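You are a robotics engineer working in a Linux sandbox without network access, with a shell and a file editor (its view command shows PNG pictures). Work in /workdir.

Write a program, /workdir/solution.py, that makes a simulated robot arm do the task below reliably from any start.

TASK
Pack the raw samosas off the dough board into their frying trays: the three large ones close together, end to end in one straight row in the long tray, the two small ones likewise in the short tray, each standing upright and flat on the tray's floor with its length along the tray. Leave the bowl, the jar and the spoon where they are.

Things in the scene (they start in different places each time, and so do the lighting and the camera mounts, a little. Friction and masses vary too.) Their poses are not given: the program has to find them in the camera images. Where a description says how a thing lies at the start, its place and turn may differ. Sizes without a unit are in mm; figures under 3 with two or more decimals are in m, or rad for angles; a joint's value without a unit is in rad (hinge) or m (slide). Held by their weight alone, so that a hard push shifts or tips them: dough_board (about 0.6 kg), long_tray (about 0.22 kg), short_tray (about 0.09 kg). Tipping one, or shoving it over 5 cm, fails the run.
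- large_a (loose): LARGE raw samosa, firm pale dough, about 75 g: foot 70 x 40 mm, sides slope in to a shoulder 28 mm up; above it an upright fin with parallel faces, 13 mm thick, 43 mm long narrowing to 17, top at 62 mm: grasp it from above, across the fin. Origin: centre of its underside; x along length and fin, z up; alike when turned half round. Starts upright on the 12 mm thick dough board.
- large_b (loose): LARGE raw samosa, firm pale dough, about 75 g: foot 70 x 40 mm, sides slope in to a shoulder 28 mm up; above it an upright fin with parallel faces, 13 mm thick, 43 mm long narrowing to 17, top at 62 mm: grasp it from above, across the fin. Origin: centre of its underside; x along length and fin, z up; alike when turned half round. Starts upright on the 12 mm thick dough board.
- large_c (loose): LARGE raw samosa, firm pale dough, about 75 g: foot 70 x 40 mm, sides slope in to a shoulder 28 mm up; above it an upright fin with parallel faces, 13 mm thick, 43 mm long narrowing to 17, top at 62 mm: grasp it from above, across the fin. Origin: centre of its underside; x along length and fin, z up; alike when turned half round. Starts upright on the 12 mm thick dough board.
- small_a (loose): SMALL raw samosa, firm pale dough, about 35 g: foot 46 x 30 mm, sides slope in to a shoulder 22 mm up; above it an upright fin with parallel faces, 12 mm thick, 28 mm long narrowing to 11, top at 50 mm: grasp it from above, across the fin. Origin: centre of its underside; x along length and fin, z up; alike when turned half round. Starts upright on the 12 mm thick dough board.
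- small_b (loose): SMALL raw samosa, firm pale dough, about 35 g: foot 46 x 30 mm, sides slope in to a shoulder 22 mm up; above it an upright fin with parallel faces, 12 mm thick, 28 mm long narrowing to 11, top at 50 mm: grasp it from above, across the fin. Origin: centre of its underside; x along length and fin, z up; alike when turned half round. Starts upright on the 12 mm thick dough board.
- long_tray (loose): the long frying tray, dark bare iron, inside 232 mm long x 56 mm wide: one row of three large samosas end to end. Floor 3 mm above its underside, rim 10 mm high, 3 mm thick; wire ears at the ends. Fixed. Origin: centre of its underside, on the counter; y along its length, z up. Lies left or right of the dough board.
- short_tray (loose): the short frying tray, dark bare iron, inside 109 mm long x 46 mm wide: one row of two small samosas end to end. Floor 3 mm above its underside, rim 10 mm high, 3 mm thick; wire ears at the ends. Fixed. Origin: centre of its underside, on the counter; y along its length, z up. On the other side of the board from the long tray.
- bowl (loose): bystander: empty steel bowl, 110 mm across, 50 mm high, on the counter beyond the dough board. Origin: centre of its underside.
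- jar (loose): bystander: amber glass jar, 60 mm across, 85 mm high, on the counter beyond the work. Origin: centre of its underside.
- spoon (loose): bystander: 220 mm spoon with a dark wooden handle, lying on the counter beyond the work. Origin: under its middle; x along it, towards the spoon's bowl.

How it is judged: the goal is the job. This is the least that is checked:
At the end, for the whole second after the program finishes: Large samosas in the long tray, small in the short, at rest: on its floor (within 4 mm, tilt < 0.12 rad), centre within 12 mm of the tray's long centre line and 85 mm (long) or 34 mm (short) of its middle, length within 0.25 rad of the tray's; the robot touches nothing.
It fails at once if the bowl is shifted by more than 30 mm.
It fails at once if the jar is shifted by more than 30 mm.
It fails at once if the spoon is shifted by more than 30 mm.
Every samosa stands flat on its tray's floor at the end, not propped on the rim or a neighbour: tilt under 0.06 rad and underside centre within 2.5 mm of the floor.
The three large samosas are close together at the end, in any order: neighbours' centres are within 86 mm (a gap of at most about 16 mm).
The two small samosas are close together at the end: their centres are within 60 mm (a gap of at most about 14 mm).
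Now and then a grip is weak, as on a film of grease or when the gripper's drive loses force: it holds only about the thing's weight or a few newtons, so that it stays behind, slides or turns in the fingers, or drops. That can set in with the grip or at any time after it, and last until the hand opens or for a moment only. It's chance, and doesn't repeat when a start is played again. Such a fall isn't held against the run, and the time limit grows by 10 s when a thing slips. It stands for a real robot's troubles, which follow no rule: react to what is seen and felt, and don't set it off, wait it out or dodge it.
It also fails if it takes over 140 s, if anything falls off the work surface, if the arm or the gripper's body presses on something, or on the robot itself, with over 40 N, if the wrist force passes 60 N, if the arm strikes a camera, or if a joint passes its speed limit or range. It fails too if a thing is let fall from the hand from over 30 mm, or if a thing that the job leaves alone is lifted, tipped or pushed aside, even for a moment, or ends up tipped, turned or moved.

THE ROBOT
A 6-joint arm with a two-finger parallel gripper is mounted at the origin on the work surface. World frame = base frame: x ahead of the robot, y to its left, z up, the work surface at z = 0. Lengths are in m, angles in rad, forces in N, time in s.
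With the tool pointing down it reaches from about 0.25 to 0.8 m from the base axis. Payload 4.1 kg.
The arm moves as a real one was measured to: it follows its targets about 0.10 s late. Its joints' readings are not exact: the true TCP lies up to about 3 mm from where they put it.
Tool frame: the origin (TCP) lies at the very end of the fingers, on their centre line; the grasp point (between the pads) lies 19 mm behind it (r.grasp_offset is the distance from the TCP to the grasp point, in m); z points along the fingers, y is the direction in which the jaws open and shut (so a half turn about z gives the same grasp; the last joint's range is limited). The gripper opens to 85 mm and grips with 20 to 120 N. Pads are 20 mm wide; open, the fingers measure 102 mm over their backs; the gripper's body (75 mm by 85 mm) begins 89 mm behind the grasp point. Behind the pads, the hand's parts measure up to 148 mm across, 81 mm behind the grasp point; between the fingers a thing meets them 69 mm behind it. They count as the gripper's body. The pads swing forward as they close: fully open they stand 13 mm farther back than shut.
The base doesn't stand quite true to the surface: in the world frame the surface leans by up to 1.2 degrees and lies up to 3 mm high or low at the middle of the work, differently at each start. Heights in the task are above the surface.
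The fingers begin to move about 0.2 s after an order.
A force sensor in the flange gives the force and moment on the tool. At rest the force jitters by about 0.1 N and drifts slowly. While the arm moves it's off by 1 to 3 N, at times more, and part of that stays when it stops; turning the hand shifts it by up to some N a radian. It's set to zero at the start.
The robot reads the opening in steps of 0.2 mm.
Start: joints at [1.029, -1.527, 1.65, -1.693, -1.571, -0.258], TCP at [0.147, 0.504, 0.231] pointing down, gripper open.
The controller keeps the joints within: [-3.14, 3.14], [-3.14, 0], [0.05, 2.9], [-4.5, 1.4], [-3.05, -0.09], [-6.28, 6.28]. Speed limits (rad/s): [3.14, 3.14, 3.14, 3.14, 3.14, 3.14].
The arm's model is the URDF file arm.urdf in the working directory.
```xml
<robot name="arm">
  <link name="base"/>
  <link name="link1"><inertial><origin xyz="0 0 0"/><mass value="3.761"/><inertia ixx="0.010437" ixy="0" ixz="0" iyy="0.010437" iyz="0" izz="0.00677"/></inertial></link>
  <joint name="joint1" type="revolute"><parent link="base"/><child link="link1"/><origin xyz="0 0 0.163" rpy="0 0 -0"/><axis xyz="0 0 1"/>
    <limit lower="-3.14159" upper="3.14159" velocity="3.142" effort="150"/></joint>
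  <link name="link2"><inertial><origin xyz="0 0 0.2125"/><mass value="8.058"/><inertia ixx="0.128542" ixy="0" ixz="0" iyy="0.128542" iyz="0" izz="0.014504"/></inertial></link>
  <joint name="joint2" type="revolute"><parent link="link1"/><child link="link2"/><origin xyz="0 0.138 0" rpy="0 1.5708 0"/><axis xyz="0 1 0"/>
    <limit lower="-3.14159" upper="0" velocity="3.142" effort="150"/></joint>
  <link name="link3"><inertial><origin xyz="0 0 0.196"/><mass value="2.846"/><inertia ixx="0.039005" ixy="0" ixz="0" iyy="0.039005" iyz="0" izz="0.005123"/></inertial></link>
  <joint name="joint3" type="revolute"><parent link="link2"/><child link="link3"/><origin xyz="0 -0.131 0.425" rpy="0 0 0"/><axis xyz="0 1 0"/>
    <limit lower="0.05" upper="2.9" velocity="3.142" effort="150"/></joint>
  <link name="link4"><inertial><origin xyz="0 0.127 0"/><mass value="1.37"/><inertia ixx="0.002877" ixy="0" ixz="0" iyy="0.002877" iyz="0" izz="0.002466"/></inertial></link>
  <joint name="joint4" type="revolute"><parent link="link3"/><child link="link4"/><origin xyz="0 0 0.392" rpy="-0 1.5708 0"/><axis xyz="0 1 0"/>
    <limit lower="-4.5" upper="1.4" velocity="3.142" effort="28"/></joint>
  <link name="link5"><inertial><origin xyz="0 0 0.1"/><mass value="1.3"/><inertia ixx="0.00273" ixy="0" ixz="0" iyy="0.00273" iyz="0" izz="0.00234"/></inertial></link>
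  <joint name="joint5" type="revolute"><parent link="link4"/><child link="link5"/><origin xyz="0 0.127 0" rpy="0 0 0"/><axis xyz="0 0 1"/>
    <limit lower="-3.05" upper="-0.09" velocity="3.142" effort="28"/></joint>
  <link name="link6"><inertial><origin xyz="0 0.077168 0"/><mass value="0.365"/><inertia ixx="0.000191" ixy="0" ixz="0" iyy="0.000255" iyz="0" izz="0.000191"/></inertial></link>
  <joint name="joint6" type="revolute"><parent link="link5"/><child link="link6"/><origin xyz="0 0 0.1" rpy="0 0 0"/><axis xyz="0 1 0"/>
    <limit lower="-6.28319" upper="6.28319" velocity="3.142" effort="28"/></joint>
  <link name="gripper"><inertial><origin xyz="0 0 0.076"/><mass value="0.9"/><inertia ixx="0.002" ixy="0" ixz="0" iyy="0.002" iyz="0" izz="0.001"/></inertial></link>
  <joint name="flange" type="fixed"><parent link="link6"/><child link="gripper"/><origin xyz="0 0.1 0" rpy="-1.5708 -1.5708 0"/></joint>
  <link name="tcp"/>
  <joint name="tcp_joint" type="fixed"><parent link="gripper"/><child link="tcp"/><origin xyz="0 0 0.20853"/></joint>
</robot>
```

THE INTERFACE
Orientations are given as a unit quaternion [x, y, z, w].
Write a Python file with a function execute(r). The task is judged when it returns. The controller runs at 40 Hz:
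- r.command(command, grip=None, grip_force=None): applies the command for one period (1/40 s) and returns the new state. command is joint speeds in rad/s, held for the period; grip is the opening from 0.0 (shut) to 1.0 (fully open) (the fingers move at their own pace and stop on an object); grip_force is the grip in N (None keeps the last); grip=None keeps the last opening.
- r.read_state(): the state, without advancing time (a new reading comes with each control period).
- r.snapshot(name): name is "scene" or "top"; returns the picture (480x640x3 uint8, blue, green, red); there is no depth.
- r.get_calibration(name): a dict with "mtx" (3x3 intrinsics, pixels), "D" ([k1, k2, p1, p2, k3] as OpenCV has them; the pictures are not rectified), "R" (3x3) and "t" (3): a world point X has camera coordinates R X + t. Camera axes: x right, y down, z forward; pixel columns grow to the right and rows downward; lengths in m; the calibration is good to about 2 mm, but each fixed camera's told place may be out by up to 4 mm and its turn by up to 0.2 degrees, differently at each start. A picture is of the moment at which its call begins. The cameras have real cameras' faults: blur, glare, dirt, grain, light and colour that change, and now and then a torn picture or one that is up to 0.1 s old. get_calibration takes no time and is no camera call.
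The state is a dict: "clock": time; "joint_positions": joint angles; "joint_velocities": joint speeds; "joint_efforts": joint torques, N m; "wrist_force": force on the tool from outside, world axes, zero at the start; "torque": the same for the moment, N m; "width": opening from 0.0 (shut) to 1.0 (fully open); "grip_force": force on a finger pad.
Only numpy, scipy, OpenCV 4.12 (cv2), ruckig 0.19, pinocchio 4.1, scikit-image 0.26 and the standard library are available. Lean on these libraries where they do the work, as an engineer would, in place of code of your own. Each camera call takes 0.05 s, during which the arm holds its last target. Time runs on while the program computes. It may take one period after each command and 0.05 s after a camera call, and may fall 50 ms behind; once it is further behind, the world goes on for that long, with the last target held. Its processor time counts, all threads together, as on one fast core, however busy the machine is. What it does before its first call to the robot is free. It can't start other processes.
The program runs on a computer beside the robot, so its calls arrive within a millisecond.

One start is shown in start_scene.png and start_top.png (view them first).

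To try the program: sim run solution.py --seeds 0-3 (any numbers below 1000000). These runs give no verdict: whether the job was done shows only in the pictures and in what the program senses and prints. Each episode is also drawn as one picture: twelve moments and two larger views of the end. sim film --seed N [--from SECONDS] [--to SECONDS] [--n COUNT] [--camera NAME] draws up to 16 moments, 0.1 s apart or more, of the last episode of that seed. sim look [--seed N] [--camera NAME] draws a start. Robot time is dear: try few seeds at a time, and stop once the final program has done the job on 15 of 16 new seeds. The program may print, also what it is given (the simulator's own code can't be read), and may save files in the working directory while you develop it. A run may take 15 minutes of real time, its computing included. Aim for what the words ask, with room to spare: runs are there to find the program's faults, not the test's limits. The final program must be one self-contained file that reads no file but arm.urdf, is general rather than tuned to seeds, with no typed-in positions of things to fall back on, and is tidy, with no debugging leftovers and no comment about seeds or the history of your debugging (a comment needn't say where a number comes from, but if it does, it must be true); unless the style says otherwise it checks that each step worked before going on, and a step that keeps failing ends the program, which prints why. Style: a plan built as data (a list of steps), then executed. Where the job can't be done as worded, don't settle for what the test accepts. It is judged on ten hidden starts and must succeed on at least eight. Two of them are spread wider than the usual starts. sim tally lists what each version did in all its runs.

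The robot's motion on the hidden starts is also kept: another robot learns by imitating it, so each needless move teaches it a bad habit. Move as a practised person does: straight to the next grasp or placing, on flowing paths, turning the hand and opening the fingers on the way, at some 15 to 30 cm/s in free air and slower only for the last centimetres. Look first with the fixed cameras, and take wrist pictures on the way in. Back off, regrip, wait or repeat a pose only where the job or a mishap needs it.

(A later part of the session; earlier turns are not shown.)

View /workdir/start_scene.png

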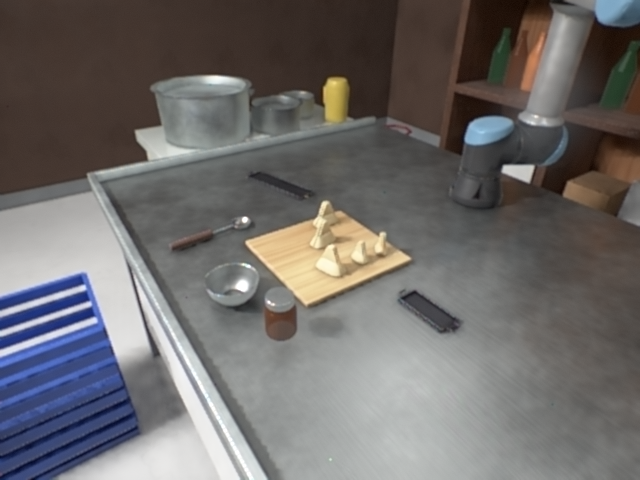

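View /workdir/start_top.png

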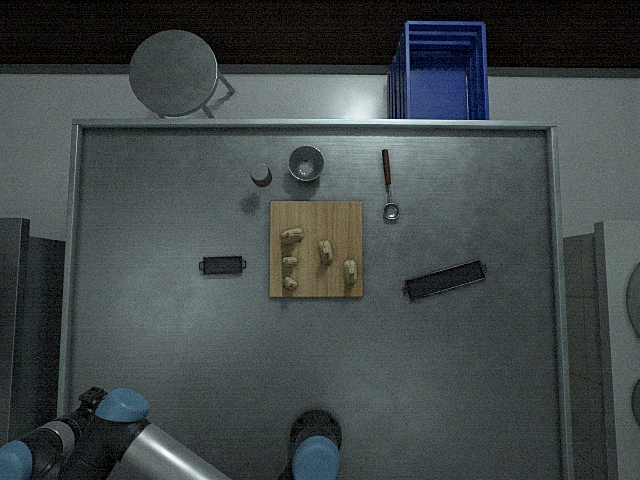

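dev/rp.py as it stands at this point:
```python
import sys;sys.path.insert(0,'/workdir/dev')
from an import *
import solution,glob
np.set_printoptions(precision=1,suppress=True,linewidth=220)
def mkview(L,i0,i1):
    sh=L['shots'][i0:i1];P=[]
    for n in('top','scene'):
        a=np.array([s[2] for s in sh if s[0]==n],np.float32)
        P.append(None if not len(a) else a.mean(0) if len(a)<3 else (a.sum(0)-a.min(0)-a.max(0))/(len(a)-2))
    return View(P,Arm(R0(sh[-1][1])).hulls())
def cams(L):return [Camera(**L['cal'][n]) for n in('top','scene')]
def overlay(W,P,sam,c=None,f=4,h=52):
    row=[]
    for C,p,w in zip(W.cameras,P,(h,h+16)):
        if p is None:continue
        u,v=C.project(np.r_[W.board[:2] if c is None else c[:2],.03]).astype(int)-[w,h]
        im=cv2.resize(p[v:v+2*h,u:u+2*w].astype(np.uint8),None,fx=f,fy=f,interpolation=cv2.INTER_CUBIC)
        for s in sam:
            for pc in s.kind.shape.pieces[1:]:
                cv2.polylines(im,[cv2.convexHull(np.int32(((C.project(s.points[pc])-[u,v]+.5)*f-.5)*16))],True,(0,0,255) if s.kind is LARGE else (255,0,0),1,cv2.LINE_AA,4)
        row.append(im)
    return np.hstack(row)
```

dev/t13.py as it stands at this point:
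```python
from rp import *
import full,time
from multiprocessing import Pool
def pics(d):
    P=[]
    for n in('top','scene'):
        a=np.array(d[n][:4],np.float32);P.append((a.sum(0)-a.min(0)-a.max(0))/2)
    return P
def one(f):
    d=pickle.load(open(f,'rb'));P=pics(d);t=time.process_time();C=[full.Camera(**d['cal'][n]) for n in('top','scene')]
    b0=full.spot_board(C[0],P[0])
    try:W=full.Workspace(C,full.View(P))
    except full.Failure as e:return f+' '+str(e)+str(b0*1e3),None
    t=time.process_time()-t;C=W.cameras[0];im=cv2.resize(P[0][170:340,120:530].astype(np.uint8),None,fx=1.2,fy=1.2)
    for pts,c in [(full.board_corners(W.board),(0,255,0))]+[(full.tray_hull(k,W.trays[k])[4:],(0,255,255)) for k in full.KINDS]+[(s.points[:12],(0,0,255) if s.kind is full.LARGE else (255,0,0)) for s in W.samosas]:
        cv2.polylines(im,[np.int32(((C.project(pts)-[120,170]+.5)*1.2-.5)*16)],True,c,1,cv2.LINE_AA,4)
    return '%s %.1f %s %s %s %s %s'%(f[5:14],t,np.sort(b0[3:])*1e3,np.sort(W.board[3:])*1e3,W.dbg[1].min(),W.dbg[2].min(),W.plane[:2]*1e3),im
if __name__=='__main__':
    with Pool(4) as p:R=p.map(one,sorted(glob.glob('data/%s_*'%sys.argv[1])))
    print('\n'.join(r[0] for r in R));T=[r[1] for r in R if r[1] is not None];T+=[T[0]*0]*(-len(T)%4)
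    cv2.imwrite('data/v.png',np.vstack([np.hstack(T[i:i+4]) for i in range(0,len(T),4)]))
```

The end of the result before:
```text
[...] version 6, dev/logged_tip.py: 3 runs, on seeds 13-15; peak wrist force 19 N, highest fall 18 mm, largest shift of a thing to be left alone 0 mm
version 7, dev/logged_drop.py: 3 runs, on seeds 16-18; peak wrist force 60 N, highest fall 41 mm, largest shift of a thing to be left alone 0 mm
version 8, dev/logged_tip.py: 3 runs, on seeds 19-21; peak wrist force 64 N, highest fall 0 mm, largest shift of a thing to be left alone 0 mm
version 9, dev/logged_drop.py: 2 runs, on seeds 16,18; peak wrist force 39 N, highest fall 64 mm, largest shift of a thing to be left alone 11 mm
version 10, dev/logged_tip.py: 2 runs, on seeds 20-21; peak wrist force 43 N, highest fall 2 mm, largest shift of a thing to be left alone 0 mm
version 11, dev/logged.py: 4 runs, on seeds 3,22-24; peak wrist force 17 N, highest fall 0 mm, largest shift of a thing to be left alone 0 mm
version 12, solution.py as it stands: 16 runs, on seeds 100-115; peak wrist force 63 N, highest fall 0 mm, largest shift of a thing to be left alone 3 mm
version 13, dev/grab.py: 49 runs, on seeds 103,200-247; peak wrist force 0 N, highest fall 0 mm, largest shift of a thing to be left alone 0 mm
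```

```bash
cd /workdir && sed -n 320,500p dev/part1.py
```

```bash
cd /workdir && cat dev/part2.py | sed -n 1,420p
```

```bash
cd /workdir && cat > dev/t14.py <<'E'
from rp import *
import full
from t13 import pics
T=[]
for f in ['data/h_-0.00181.pkl']+glob.glob('data/h_-0.0430*')+sorted(glob.glob('data/h_*'))[5:9]:
    d=pickle.load(open(f,'rb'));P=pics(d);C=full.Camera(**d['cal']['top'])
    view,grid=full.plan_view(C,full.blur(P[0],1.0),.012,.003)
    w=(view[...,2]-view[...,0])/(view.sum(2)+30);w-=np.median(w);w/=np.percentile(w,96)
    T.append(np.hstack([view.astype(np.uint8),cv2.applyColorMap(np.uint8(np.clip(w*150+40,0,255)),cv2.COLORMAP_JET)]))
cv2.imwrite('data/v.png',cv2.resize(np.vstack(T),None,fx=1.3,fy=1.3))
E
OMP_NUM_THREADS=1 python dev/t14.py
```

View /workdir/data/v.png

```text
                allowed = np.where(side * beside > 1, score, -np.inf)
                i = np.unravel_index(np.argmax(allowed), allowed.shape)
                best[kind, side] = max(best.get((kind, side), (-np.inf,)), (allowed[i], *grid[i][:2], yaw))
    side = max((1, -1), key=lambda s: best[LARGE, s][0] + best[SMALL, -s][0])
    return {LARGE: np.array(best[LARGE, side][1:]), SMALL: np.array(best[SMALL, -side][1:])}


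def tray_hull(kind, x):
    size = kind.tray_length + 2 * TRAY_WALL, kind.tray_width + 2 * TRAY_WALL
    return placed(np.vstack([outline(*size, 0.0), outline(*size, TRAY_RIM)]), x)


def tray_ends(kind, x):
    return placed(np.array([[-kind.tray_length / 2, 0, TRAY_RIM / 2], [kind.tray_length / 2, 0, TRAY_RIM / 2]]), x)


def fit_tray(camera, picture, kind, x, hidden=()):
    """Refines a tray's (x, y, yaw) on its outline and its ears in one picture, leaving out the `hidden` hulls."""
    opening = outline(kind.tray_length - 2 * MM, kind.tray_width - 2 * MM, TRAY_RIM)
    outer, inner = (outline(kind.tray_length + 2 * (15 * MM + wire), 2 * (11 * MM + wire), TRAY_RIM - MM)
                    for wire in (1.3 * MM, -1.7 * MM))
    for band in (6, 4):
        canvas = Canvas(camera, tray_hull(kind, x), band + 10)
        v, u = np.indices(canvas.size[::-1], np.float32) / canvas.size.max() - 0.5

        def draw(x):
            hull = canvas.cover(tray_hull(kind, x))
            ears = (canvas.cover(placed(outer, x)) - canvas.cover(placed(inner, x))) * (1 - hull)
            return np.dstack([hull, ears, hull * u, hull * v, canvas.cover(placed(opening, x))])

        mask = grown(draw(x)[..., :2].sum(2), band)
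        mask &= ~grown(canvas.cover(*hidden), 2)
        if mask.sum() < 200:
            break
        x = fit([Patch(canvas, picture, mask, draw)], x, [1.5 * MM, 1.5 * MM, 0.02], 4)[0]
    return x


def align(cameras, pixels, heights, doubts):
    """Bundle adjustment on landmarks of known heights above the counter, seen at `pixels` by the top
    and the scene camera, give or take `doubts`. Gives corrected cameras, the counter's plane and the landmarks."""
    marks = cameras[0].locate(pixels[0], np.array(heights))
    spread = np.array(([2.3 * MM] * 3 + [0.0016] * 3) * 2 + [1.8 * MM, 0.01, 0.01])
    middle = marks.mean(0)

    def unpack(x):
        d = x[:15] * spread
        plane = np.array([d[13], d[14], d[12] - d[13:] @ middle[:2]])
        points = marks.copy()
        points[:, :2] += x[15:].reshape(-1, 2) * MM
        points[:, 2] += points[:, :2] @ plane[:2] + plane[2]
        return [camera.moved(e[:3], e[3:]) for camera, e in zip(cameras, d[:12].reshape(2, 6))], plane, points

    def residuals(x):
        moved, _, points = unpack(x)
        top, scene = [camera.project(points) - uv for camera, uv in zip(moved, pixels)]
        return np.r_[top.ravel() / 0.2, np.arcsinh(scene / doubts[:, None]).ravel(), x[:15]]

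    solution = least_squares(residuals, np.zeros(15 + 2 * len(marks)), method="lm", xtol=1e-3, ftol=1e-4)
    return unpack(solution.x)


# ---------------------------------------------------------------- samosas

@dataclass(eq=False)
class Samosa:
    kind: Kind
    pose: np.ndarray  # x, y, yaw, z, roll, pitch of the centre of its underside
    slot: int = None  # its place in its tray's row, once it stands there
    astray: bool = False  # it may have moved far, or fallen, since it was last seen

    @property
    def position(self):
        return self.pose[[0, 1, 3]]

    @property
    def rotation(self):
        (cr, cp), (sr, sp) = np.cos(self.pose[4:]), np.sin(self.pose[4:])
        return turn(self.pose[2]) @ [[cp, sp * sr, sp * cr], [0, cr, -sr], [-sp, cp * sr, cp * cr]]

    @property
    def tilt(self):
        return np.arccos(np.clip(self.rotation[2, 2], -1, 1))

    @property
    def points(self):
        return self.kind.shape.points @ self.rotation.T + self.position

    @property
    def middle(self):
        return self.position + self.rotation[:, 2] * self.kind.top / 3

    def shade(self, canvas):
        return canvas.shade(self.kind.shape, self.rotation, self.position + SIGHT_LIFT * UP)


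@dataclass
class View:
    """The top and the scene camera's pictures (either may be None), and hulls of the robot in them."""
    pictures: list
    robot: list = field(default_factory=list)

    def only(self, index):
        return View([p if i == index else None for i, p in enumerate(self.pictures)], self.robot)


POSE_STEPS = np.array([1.2 * MM, 1.2 * MM, 0.06, 1.2 * MM, 0.06, 0.06])
CLEAR_EVIDENCE = 1500  # a samosa in plain view gives well over this
FALLEN = 0.9  # a samosa that leans more than this cannot be taken by its fin
SIGHT_LIFT = 1.2 * MM  # the scene camera sees a samosa a little higher than the plain model has it


def over(front, back):
    return front + (1 - front[..., :1]) * back


def apart(a, b, distance=40 * MM):
    return np.linalg.norm(a.middle - b.middle) > distance


class Workspace:
    """What the cameras have told of the counter, the board, the trays and the samosas."""

    def __init__(self, told, view):
        pictures = view.pictures
        self.board = fit_board(told[0], pictures[0], spot_board(told[0], pictures[0]))
        boards = [self.board, fit_board(told[1], pictures[1], self.board, free=3)]
        spotted = spot_trays(told[0], pictures[0], self.board)
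        pixels = []
        for camera, picture, board in zip(told, pictures, boards):
            shift = np.r_[(board - self.board)[:2], 0.0]
            ends = [tray_ends(kind, fit_tray(camera, picture, kind, spotted[kind] + shift)) for kind in KINDS]
            pixels.append(camera.project(np.vstack(ends + [board_corners(board)])))
        heights = [TRAY_RIM / 2] * 4 + [BOARD_THICKNESS] * 4
        self._align(told, pixels, heights, [0.4] * 8)

        self.slant = None
        self.samosas = self._find_samosas(view)
        for i, camera in enumerate(self.cameras):
            seen = [self.refine(view.only(i), s, self.others(s), rounds=4)[0].middle for s in self.samosas]
            pixels[i] = np.vstack([pixels[i], camera.project(np.array(seen))])
        heights += [BOARD_THICKNESS + s.kind.top / 3 for s in self.samosas]
        points = self._align(told, pixels, heights, [0.4] * 4 + [1.5] * 4 + [0.4] * len(self.samosas))
        for samosa, point in zip(self.samosas, points[8:]):
            samosa.pose[[0, 1, 3]] = *point[:2], self.level(point) + BOARD_THICKNESS
        for samosa in self.samosas:
            samosa.pose = self.refine(view, samosa, self.others(samosa), rounds=3)[0].pose
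        self.first_view, self.originals = view, [Samosa(s.kind, s.pose.copy()) for s in self.samosas]

    def _align(self, told, pixels, heights, doubts):
        self.cameras, self.plane, points = align(told, pixels, np.array(heights), np.array(doubts))
        self.board[:2] = points[4:8, :2].mean(0)
        self.trays = {}
        for kind, (a, b) in zip(KINDS, points[:4, :2].reshape(2, 2, 2)):
            away = (b - a) * np.sign((b - a) @ (a - self.board[:2]))  # a tray's own x axis points away from the board
            self.trays[kind] = np.r_[(a + b) / 2, np.arctan2(away[1], away[0])]
        return points

    def others(self, samosa):
        return [s for s in self.samosas if s is not samosa]

    def undisturbed(self, samosa):
        return not all(apart(samosa, original, 2 * MM) for original in self.originals)

    def level(self, points):
        """Height of the counter."""
        return np.asarray(points)[..., :2] @ self.plane[:2] + self.plane[2]

    def on_counter(self, points):
        return points + self.level(points)[..., None] * UP

    def ground(self, points):
        """Height of the counter, the board or a tray's floor, whichever is under the points."""
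        height = np.where(within(points, self.board, self.board[3:]), BOARD_THICKNESS, 0.0)
        for kind, x in self.trays.items():
            height = np.where(within(points, x, (kind.tray_length, kind.tray_width)), TRAY_FLOOR, height)
        return height + self.level(points)

    def resting(self, kind, xy, yaw, lying=False):
        """A samosa on the ground with its middle over xy, upright or on its side."""
        samosa = Samosa(kind, np.array([0, 0, yaw, 0, kind.lying_roll * lying, 0], float))
```

```text


# ---------------------------------------------------------------- the arm

DT = 1 / 40
STROKE = 85 * MM
OPENING = 40 * MM  # leaves room on both sides of a fin, and keeps the fingers clear of the next samosa
GRIP_FORCE = 25.0
TOUCH_SPEED, TOUCH_FORCE, BUMP_FORCE = 0.025, 4.0, 12.0
# limits of speed, acceleration and jerk
TRAVEL, TURNING = (0.27, 1.0, 7.0), (1.6, 6.0, 40.0)
CLIMB, GLIDE = (0.17, 1.0, 9.0), (0.13, 1.0, 9.0)
DOWN = np.diag([1.0, -1.0, -1.0])  # the tool pointing down, its x axis ahead


def profile(distance, limits, end_speed=0.0):
    """Jerk-limited progress over a distance, one value for each control period."""
    if distance < 1e-4:
        return np.array([distance])
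    request, trajectory = ruckig.InputParameter(1), ruckig.Trajectory(1)
    request.target_position, request.target_velocity = [distance], [end_speed]
    request.max_velocity, request.max_acceleration, request.max_jerk = ([limit] for limit in limits)
    ruckig.Ruckig(1).calculate(request, trajectory)
    times = np.linspace(0, trajectory.duration, int(np.ceil(trajectory.duration / DT)) + 1)
    return np.array([trajectory.at_time(t)[0][0] for t in times])


def arc(start, goal, underside, skyline, clearance, end_speed=0.0):
    """Tool poses that rise from the start, cross in a straight line and sink to the goal. The three
    motions overlap as far as they can while `underside` (points in the tool's frame) clears the skyline."""
    shift, twist = goal.translation - start.translation, pin.log3(goal.rotation @ start.rotation.T)
    length, angle = np.linalg.norm(shift[:2]) + 1e-6, np.linalg.norm(twist) + 1e-6
    limits = np.minimum(np.array(TRAVEL) / length, np.array(TURNING) / angle)
    share = profile(1.0, np.minimum(limits, (10, 100, 1000)))
    turns = np.array([pin.exp3(twist * s) @ start.rotation for s in share])
    spots = start.translation + share[:, None] * shift
    points = np.einsum("tij,pj->tpi", turns, underside)
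    needed = (skyline(spots[:, None] + points) - points[..., 2]).max(1) + clearance
    z0, z1, swept = start.translation[2], goal.translation[2], length + 0.035 * angle
    steepness = 25  # of the funnels by which the path leaves and enters between things that stand close
    needed = np.minimum(needed, np.minimum(z0 + steepness * swept * share, z1 + steepness * swept * (1 - share)))
    top = max(needed.max() + 3 * MM, z0, z1 + 10 * MM * (end_speed > 0))
    rise, fall = z0 + profile(top - z0, CLIMB), top - profile(top - z1, CLIMB if top > z0 else GLIDE, end_speed)
    ticks = np.arange(len(share))
    lead = max(0, (np.searchsorted(rise, needed - 0.5 * MM) - ticks).max())
    sink = max(0, (lead + ticks - np.searchsorted(-fall, 0.5 * MM - needed, side="right") + 1).max(),
               lead + len(share) - len(fall))
    while True:
        t = np.arange(max(len(rise), lead + len(share), sink + len(fall)))
        across = np.clip(t - lead, 0, len(share) - 1)
        z = rise[np.minimum(t, len(rise) - 1)] + fall[np.clip(t - sink, 0, len(fall) - 1)] - top
        if sink >= len(rise) or ((z > needed[across] - MM).all() and sink + len(fall) >= len(rise)):
            return [pin.SE3(turns[i], np.r_[spots[i, :2], height]) for i, height in zip(across, z)][1:]
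        sink += 1


def along_path(joints, progress):
    """Joint angles at a fractional index into a joint path."""
    return np.array([np.interp(progress, np.arange(len(joints)), column) for column in joints.T])


def block(x, y, z0, z1):
    return np.vstack([outline(2 * x, 2 * y, z0), outline(2 * x, 2 * y, z1)])


def hand_hulls(opening):
    """The fingers, their linkage and the gripper's body, in the tool's frame."""
    half, tip = opening / 2, -setback(opening)
    return [block(11 * MM, half + 10 * MM, tip, tip - 45 * MM),
            np.vstack([outline(32 * MM, opening + 30 * MM, tip - 40 * MM),
                       block(20 * MM, 72 * MM, -85 * MM, -115 * MM)]),
            np.vstack([outline(84 * MM, 90 * MM, z, 40 * MM) for z in (-105 * MM, -0.22)])]


def setback(opening):
    """How far behind the TCP the fingertips stand."""
    return 13 * MM * (opening / STROKE) ** 2.7


def hand_surface(opening):
    """Points spread over the hand, for keeping it clear of things."""
    hulls = hand_hulls(opening)
    return np.vstack([(1 - s) * hull + s * np.roll(hull, k, 0) for hull in hulls[:2] for k in (1, 4)
                      for s in (0.0, 0.25, 0.5, 0.75)] + [hulls[2][::2]])


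class Arm:
    def __init__(self, r):
        self.r = r
        self.model = pin.buildModelFromUrdf("arm.urdf")
        self.data, self.tcp = self.model.createData(), self.model.getFrameId("tcp")
        self.state = r.read_state()
        self.target = np.array(self.state["joint_positions"])
        self.grip = 1.0

    def pose_at(self, q):
        pin.framesForwardKinematics(self.model, self.data, q)
        return self.data.oMf[self.tcp].copy()

    @property
    def commanded(self):
        return self.pose_at(self.target)

    @property
    def measured(self):
        return self.pose_at(np.array(self.state["joint_positions"]))

    @property
    def width(self):
        return self.state["width"] * STROKE

    def joints_for(self, path, timed=True):
        """Joint angles along a path of tool poses that starts where the arm is; None if it cannot be followed."""
        q, joints = self.target, []
        for pose in path:
            for _ in range(8):
                now = self.pose_at(q)
                error = np.r_[pose.translation - now.translation, pin.log3(pose.rotation @ now.rotation.T)]
                if np.abs(error).max() < 2e-5:
                    break
                J = pin.computeFrameJacobian(self.model, self.data, q, self.tcp, pin.LOCAL_WORLD_ALIGNED)
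                q = q + np.linalg.solve(J.T @ J + 1e-6 * np.eye(6), J.T @ error)
            else:
                return None
            joints.append(q)
        joints = np.array([self.target] + joints)
        inside = (joints > self.model.lowerPositionLimit + 0.05) & (joints < self.model.upperPositionLimit - 0.05)
        slow = np.abs(np.diff(joints, axis=0)) < 0.85 * self.model.velocityLimit * DT
        return joints[1:] if inside.all() and (slow.all() or not timed) else None

    def tick(self, q=None):
        """One control period: moves the target to q, or holds it."""
        q = self.target if q is None else q
        self.state = self.r.command((q - self.target) / DT, grip=self.grip, grip_force=GRIP_FORCE)
        self.target = q

    def set_opening(self, width):
        self.grip = width / STROKE

    def yield_to_contact(self):
        """Takes the target back to where the arm is, so that it does not press on."""
        here = np.array(self.state["joint_positions"])
        for q in np.linspace(self.target, here, 2 + int(np.abs(here - self.target).max() / (2.0 * DT)))[1:]:
            self.tick(q)

    def hulls(self, q=None):
        """Convex hulls that enclose the hand and then the links."""
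        tool = self.pose_at(np.array(self.state["joint_positions"]) if q is None else q)
        hulls = [points @ tool.rotation.T + tool.translation for points in hand_hulls(self.width)]
        ball = np.array([p for p in itertools.product((-1, 0, 1), repeat=3) if any(p)], float)
        ball /= np.linalg.norm(ball, axis=1, keepdims=True)
        frames = self.data.oMi
        links = [(2, (0, 0, 0), (0, 0, 0.425), 0.085), (3, (0, 0, 0), (0, 0, 0.392), 0.065),
                 (4, (0, -0.02, 0), (0, 0.127, 0), 0.053), (5, (0, 0, -0.03), (0, 0, 0.1), 0.053),
                 (6, (0, -0.03, 0), (0, 0.08, 0), 0.053)]
        for joint, *ends, radius in links:
            hulls.append(np.vstack([frames[joint].act(np.array(end, float)) + radius * ball for end in ends]))
        return hulls


class HandEye:
    """Kalman filter for the offset, linear in x and y, from where the joints put the tool to where
    the cameras would see it."""

    def __init__(self, centre):
        self.centre = np.array(centre)
        self.terms, self.covariance = np.zeros(6), np.diag([3 * MM] * 2 + [0.005] * 4) ** 2

    def basis(self, point):
        return np.hstack([np.eye(2), np.kron(point[:2] - self.centre, np.eye(2))])

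    def offset(self, point):
        return np.r_[self.basis(point) @ self.terms, 0.0]

    def update(self, basis, seen, noise):
        surprise, spread = seen - basis @ self.terms, basis @ self.covariance @ basis.T + noise
        if surprise @ np.linalg.solve(spread, surprise) < 16:  # anything further off has slipped in the fingers
            gain = self.covariance @ basis.T @ np.linalg.inv(spread)
            self.terms = self.terms + gain @ surprise
            self.covariance = self.covariance - gain @ basis @ self.covariance


# ---------------------------------------------------------------- the job

GRASP_ABOVE_SHOULDER = 6 * MM
HAND_CLEARANCE = 14 * MM
ATTEMPTS = 5


def longest_slide(kind):
    """How much lower than it was taken a samosa can hang before it drops; it is carried that high above things."""
    return kind.top - kind.shoulder - GRASP_ABOVE_SHOULDER + 4 * MM


@dataclass
class Step:
    action: str  # a method of Job
    samosa: Samosa = None
    slot: int = None


@dataclass
class Grasp:
    """The fingers centre a fin between them; along it, it sits off centre by `along - basis @ terms`."""
    along: float
    basis: np.ndarray
    height: float  # of the TCP over the samosa's underside


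@dataclass
class Release:
    """A samosa just set down; it will be seen at `origin + basis @ terms`."""
    samosa: Samosa
    origin: np.ndarray
    basis: np.ndarray
    floor_error: float  # None if the touch told nothing of the floor


class Job:
    def __init__(self, r):
        self.r, self.arm = r, Arm(r)
        cameras = [Camera(**{key: r.get_calibration(name)[key] for key in ("mtx", "D", "R", "t")})
                   for name in ("top", "scene")]
        self.space = self.first_look(cameras)
        self.hand_eye = HandEye(self.space.board[:2])
        self.floor_error = {}  # by kind: how much higher than expected the tray's floor was felt
        self.grasp = self.release = None
        self.weak_grip = False  # whether the pads' force has fallen since the fingers last closed

    # ------------------------------------------------------------ planning

    def plan(self):
        """The steps that remain. Samosas that are badly placed in a tray come first, fallen ones last.
        The rows are filled from their far ends, so that nothing is carried over them."""
        space, steps = self.space, []
        waiting = [s for s in space.samosas if s.slot is None]
        slots = {kind: [k for k in reversed(range(kind.count)) if k not in space.row(kind)] for kind in KINDS}

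        def pack(samosa, slot):
            steps.extend([Step("pick", samosa), Step("place", samosa, slot)])
            waiting.remove(samosa)
            slots[samosa.kind].remove(slot)

        for samosa in [s for s in waiting if space.by_tray(s)]:
            if samosa.tilt > FALLEN:
                return steps + [Step("stand_up", samosa), Step("inspect")]
            along = local(samosa.middle, space.trays[samosa.kind])[0]
            pack(samosa, min(slots[samosa.kind], key=lambda k: abs(space.slot_position(samosa.kind, k)[0] - along)))
        for kind in KINDS:
            upright = [s for s in waiting if s.kind is kind and s.tilt <= FALLEN]
            for samosa in min(itertools.permutations(upright), key=lambda order: self.order_cost(order, waiting)):
                pack(samosa, slots[kind][0])
        steps += [Step("stand_up", samosa) for samosa in waiting[:1]]
        return steps + [Step("inspect")] if steps else []

    def order_cost(self, order, waiting):
        """Prefers orders that need no lifting over other samosas, and that begin with a small turn:
        until the hand-eye offset is known, a turn makes an error of it."""
        cost = 0.0
        for i, samosa in enumerate(order):
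            tray = self.space.trays[samosa.kind]
            way = np.linspace(samosa.pose[:2], tray[:2], 30)
            left = [s for s in waiting if s not in order[:i + 1]]
            cost += any(np.linalg.norm(way - s.pose[:2], axis=1).min() < 55 * MM for s in left)
            cost += abs(half_turns(samosa.pose[2] - tray[2])) * (2.0, 0.5, 0.0)[i]
        return cost

    def run(self):
        steps, attempts = self.plan(), Counter()
        while steps:
            step = steps.pop(0)
            attempts[step.action, step.samosa] += 1
            if attempts[step.action, step.samosa] > (ATTEMPTS if step.samosa else 3 * ATTEMPTS):
                raise Failure(f"the step '{step.action}' keeps failing")
            try:
                getattr(self, step.action)(step)
            except Mishap as mishap:
                print(f"At {self.arm.state['clock']:.1f} s {mishap}.")
                steps = [Step("inspect")]
                continue
            if step.action == "inspect":
                steps = self.plan()

    # ------------------------------------------------------------ looking and moving

    def look(self, frames=1, names=("top", "scene")):
        """Pictures from the named cameras; a trimmed mean of several drops grain and torn frames."""
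        shots = np.array([[self.r.snapshot(name) for name in names] for _ in range(frames)])
        self.arm.state = self.r.read_state()
        if frames > 2:
            pictures = (shots.sum(0, dtype=np.float32) - shots.min(0) - shots.max(0)) / (frames - 2)
        else:
            pictures = shots.mean(0, dtype=np.float32)
        pictures = dict(zip(names, pictures))
        return View([pictures.get("top"), pictures.get("scene")], self.arm.hulls())

    def first_look(self, cameras):
        for frames in (4, 8):
            try:
                return Workspace(cameras, self.look(frames))
            except Failure as failure:
                print(f"Looking again, as {failure}.")
        return Workspace(cameras, self.look(12))

    def hand_pose(self, position, rotation):
        """The given pose or, if that is the smaller turn or the wrist needs it, the same turned half round."""
        now = self.arm.commanded.rotation
        options = [rotation, rotation @ turn(np.pi)]

        def cost(option):
            roll = pin.log3(now.T @ option)[2]
            return abs(roll) + 10 * (abs(self.arm.target[5] + roll) > 4.8)

        return pin.SE3(min(options, key=cost), np.array(position, float))

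    def route(self, goal, held=None, load=(), end_speed=0.0):
        """Tool poses to the goal over whatever is in the way; `load` outlines the held samosa in the tool's frame."""
        space = self.space
        underside = np.vstack([hand_surface(self.arm.width if held else self.arm.grip * STROKE), *load])
        return arc(self.arm.commanded, goal, underside, lambda points: space.skyline(points, space.others(held)),
                   longest_slide(held.kind) if held else HAND_CLEARANCE, end_speed)

    def follow(self, path, held=None, feel=0, shut=False, gentle=False):
        """Follows a path, minding the grip on a held samosa and the force on the tool. In its last `feel`
        periods a light touch from below ends it. Tells whether it was ended by a contact. The last
        centimetres down are taken slowly if `gentle`, or if a weak grip may have let the samosa slide."""
        arm, joints = self.arm, self.arm.joints_for(path)
        if joints is None:
            raise Failure(f"the arm cannot reach {path[-1].translation.round(3)}")
        joints = np.vstack([arm.target, joints])
        z = [pose.translation[2] for pose in [arm.commanded] + path]
        forces, width, progress = [arm.state["wrist_force"]], arm.width, 0.0
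        slow_zone = z[-1] + 32 * MM + feel * TOUCH_SPEED * DT / 2
        while progress < len(path):
            i, pace = int(progress), 1.0
            if (gentle or held and self.weak_grip) and z[i] > z[i + 1]:
                speed = 1.5 * TOUCH_SPEED + 4.0 * max(0.0, z[i] - slow_zone)
                pace = min(1.0, speed * DT / (z[i] - z[i + 1]))
            if shut and len(path) - i == 2:
                arm.set_opening(0.0)  # the fingers start late, when the arm has settled
            progress += pace
            arm.tick(along_path(joints, progress))
            forces.append(arm.state["wrist_force"])
            if held and arm.width < width - 6 * MM:
                held.pose[:2], held.astray = arm.measured.translation[:2], True
                for step in np.linspace(pace, 0, 10)[1:]:
                    progress += step
                    arm.tick(along_path(joints, progress))
                raise Mishap(f"a {held.kind.name} samosa slipped out of the fingers")
            self.weak_grip |= bool(held) and arm.state["grip_force"] < GRIP_FORCE / 2
            change = forces[-1] - np.median(forces[-12:-2] or forces[:1], 0)
            touch = len(path) - i <= feel and change[2] > TOUCH_FORCE
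            if i > 10 and (touch or np.linalg.norm(change) > BUMP_FORCE):
                arm.yield_to_contact()
                return True
        return False

    def set_down(self, goal, held, load):
        """Carries a samosa to just above the goal and lowers it until it touches. Tells whether it did."""
        above = pin.SE3(goal.rotation, goal.translation + 11 * MM * UP)
        feel = [pin.SE3(goal.rotation, above.translation - depth * UP)
                for depth in np.arange(0, 24 * MM, TOUCH_SPEED * DT)[1:]]
        for attempt in range(3):
            path = self.route(above, held, load, TOUCH_SPEED) + feel
            touched = self.follow(path, held, len(feel), gentle=attempt > 0)
            short = self.arm.measured.translation - goal.translation
            if short[2] < longest_slide(held.kind) + 5 * MM and np.linalg.norm(short[:2]) < 10 * MM:
                return touched
            print(f"A {held.kind.name} samosa met something on its way; lifting it higher.")
            now = self.arm.commanded
            self.follow([pin.SE3(now.rotation, now.translation + z * UP) for z in profile(20 * MM, CLIMB)], held)
        raise Failure(f"a {held.kind.name} samosa keeps striking something too high up to be let go")

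    def wait_for(self, done, complaint):
        for _ in range(int(3 / DT)):
            if done():
                return
            self.arm.tick()
        raise Failure(complaint)

    def open_hand(self, width=OPENING):
        """Opens the fingers, and waits only until they have let go."""
        arm, before = self.arm, self.arm.width
        arm.set_opening(width)
        arm.tick()
        self.wait_for(lambda: arm.width > min(before + 5 * MM, width - 3 * MM), "the fingers do not open")

    def close_hand(self, opening):
        """Waits until the closing fingers, which stood at `opening`, have stopped."""
        arm, widths, self.weak_grip = self.arm, [], False

        def stopped():
            widths.append(arm.width)
            moved = widths[-1] < opening - 4 * MM or len(widths) > 30
            return moved and len(widths) > 1 and widths[-2] - widths[-1] < 0.5 * MM

        self.wait_for(stopped, "the fingers do not stop")

    def learn_from(self, seen, covariance):
        """Updates the hand-eye offset from where the samosa last set down is seen."""
        release, self.release = self.release, None
        along = heading(seen.pose[2])
        noise = 4 * covariance[:2, :2] + (0.7 * MM) ** 2 * np.eye(2) + (1.0 * MM) ** 2 * np.outer(along, along)
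        self.hand_eye.update(release.basis, seen.pose[:2] - release.origin, noise)

    def check_release(self):
        """Looks at the samosa last set down, now that the arm is out of the way."""
        space, samosa = self.space, self.release.samosa
        view = self.look()
        seen, covariance = space.refine(view, samosa, space.others(samosa))
        shift = seen.pose[:2] - samosa.pose[:2]
        if np.linalg.norm(shift) > 12 * MM:
            self.release = None  # a bad picture or a bad placing; the inspection will tell
            return
        doubt = (3 * MM) ** 2 * np.eye(2)
        samosa.pose[:2] += doubt @ np.linalg.solve(doubt + 4 * covariance[:2, :2], shift)
        self.learn_from(seen, covariance)

    # ------------------------------------------------------------ the steps
```

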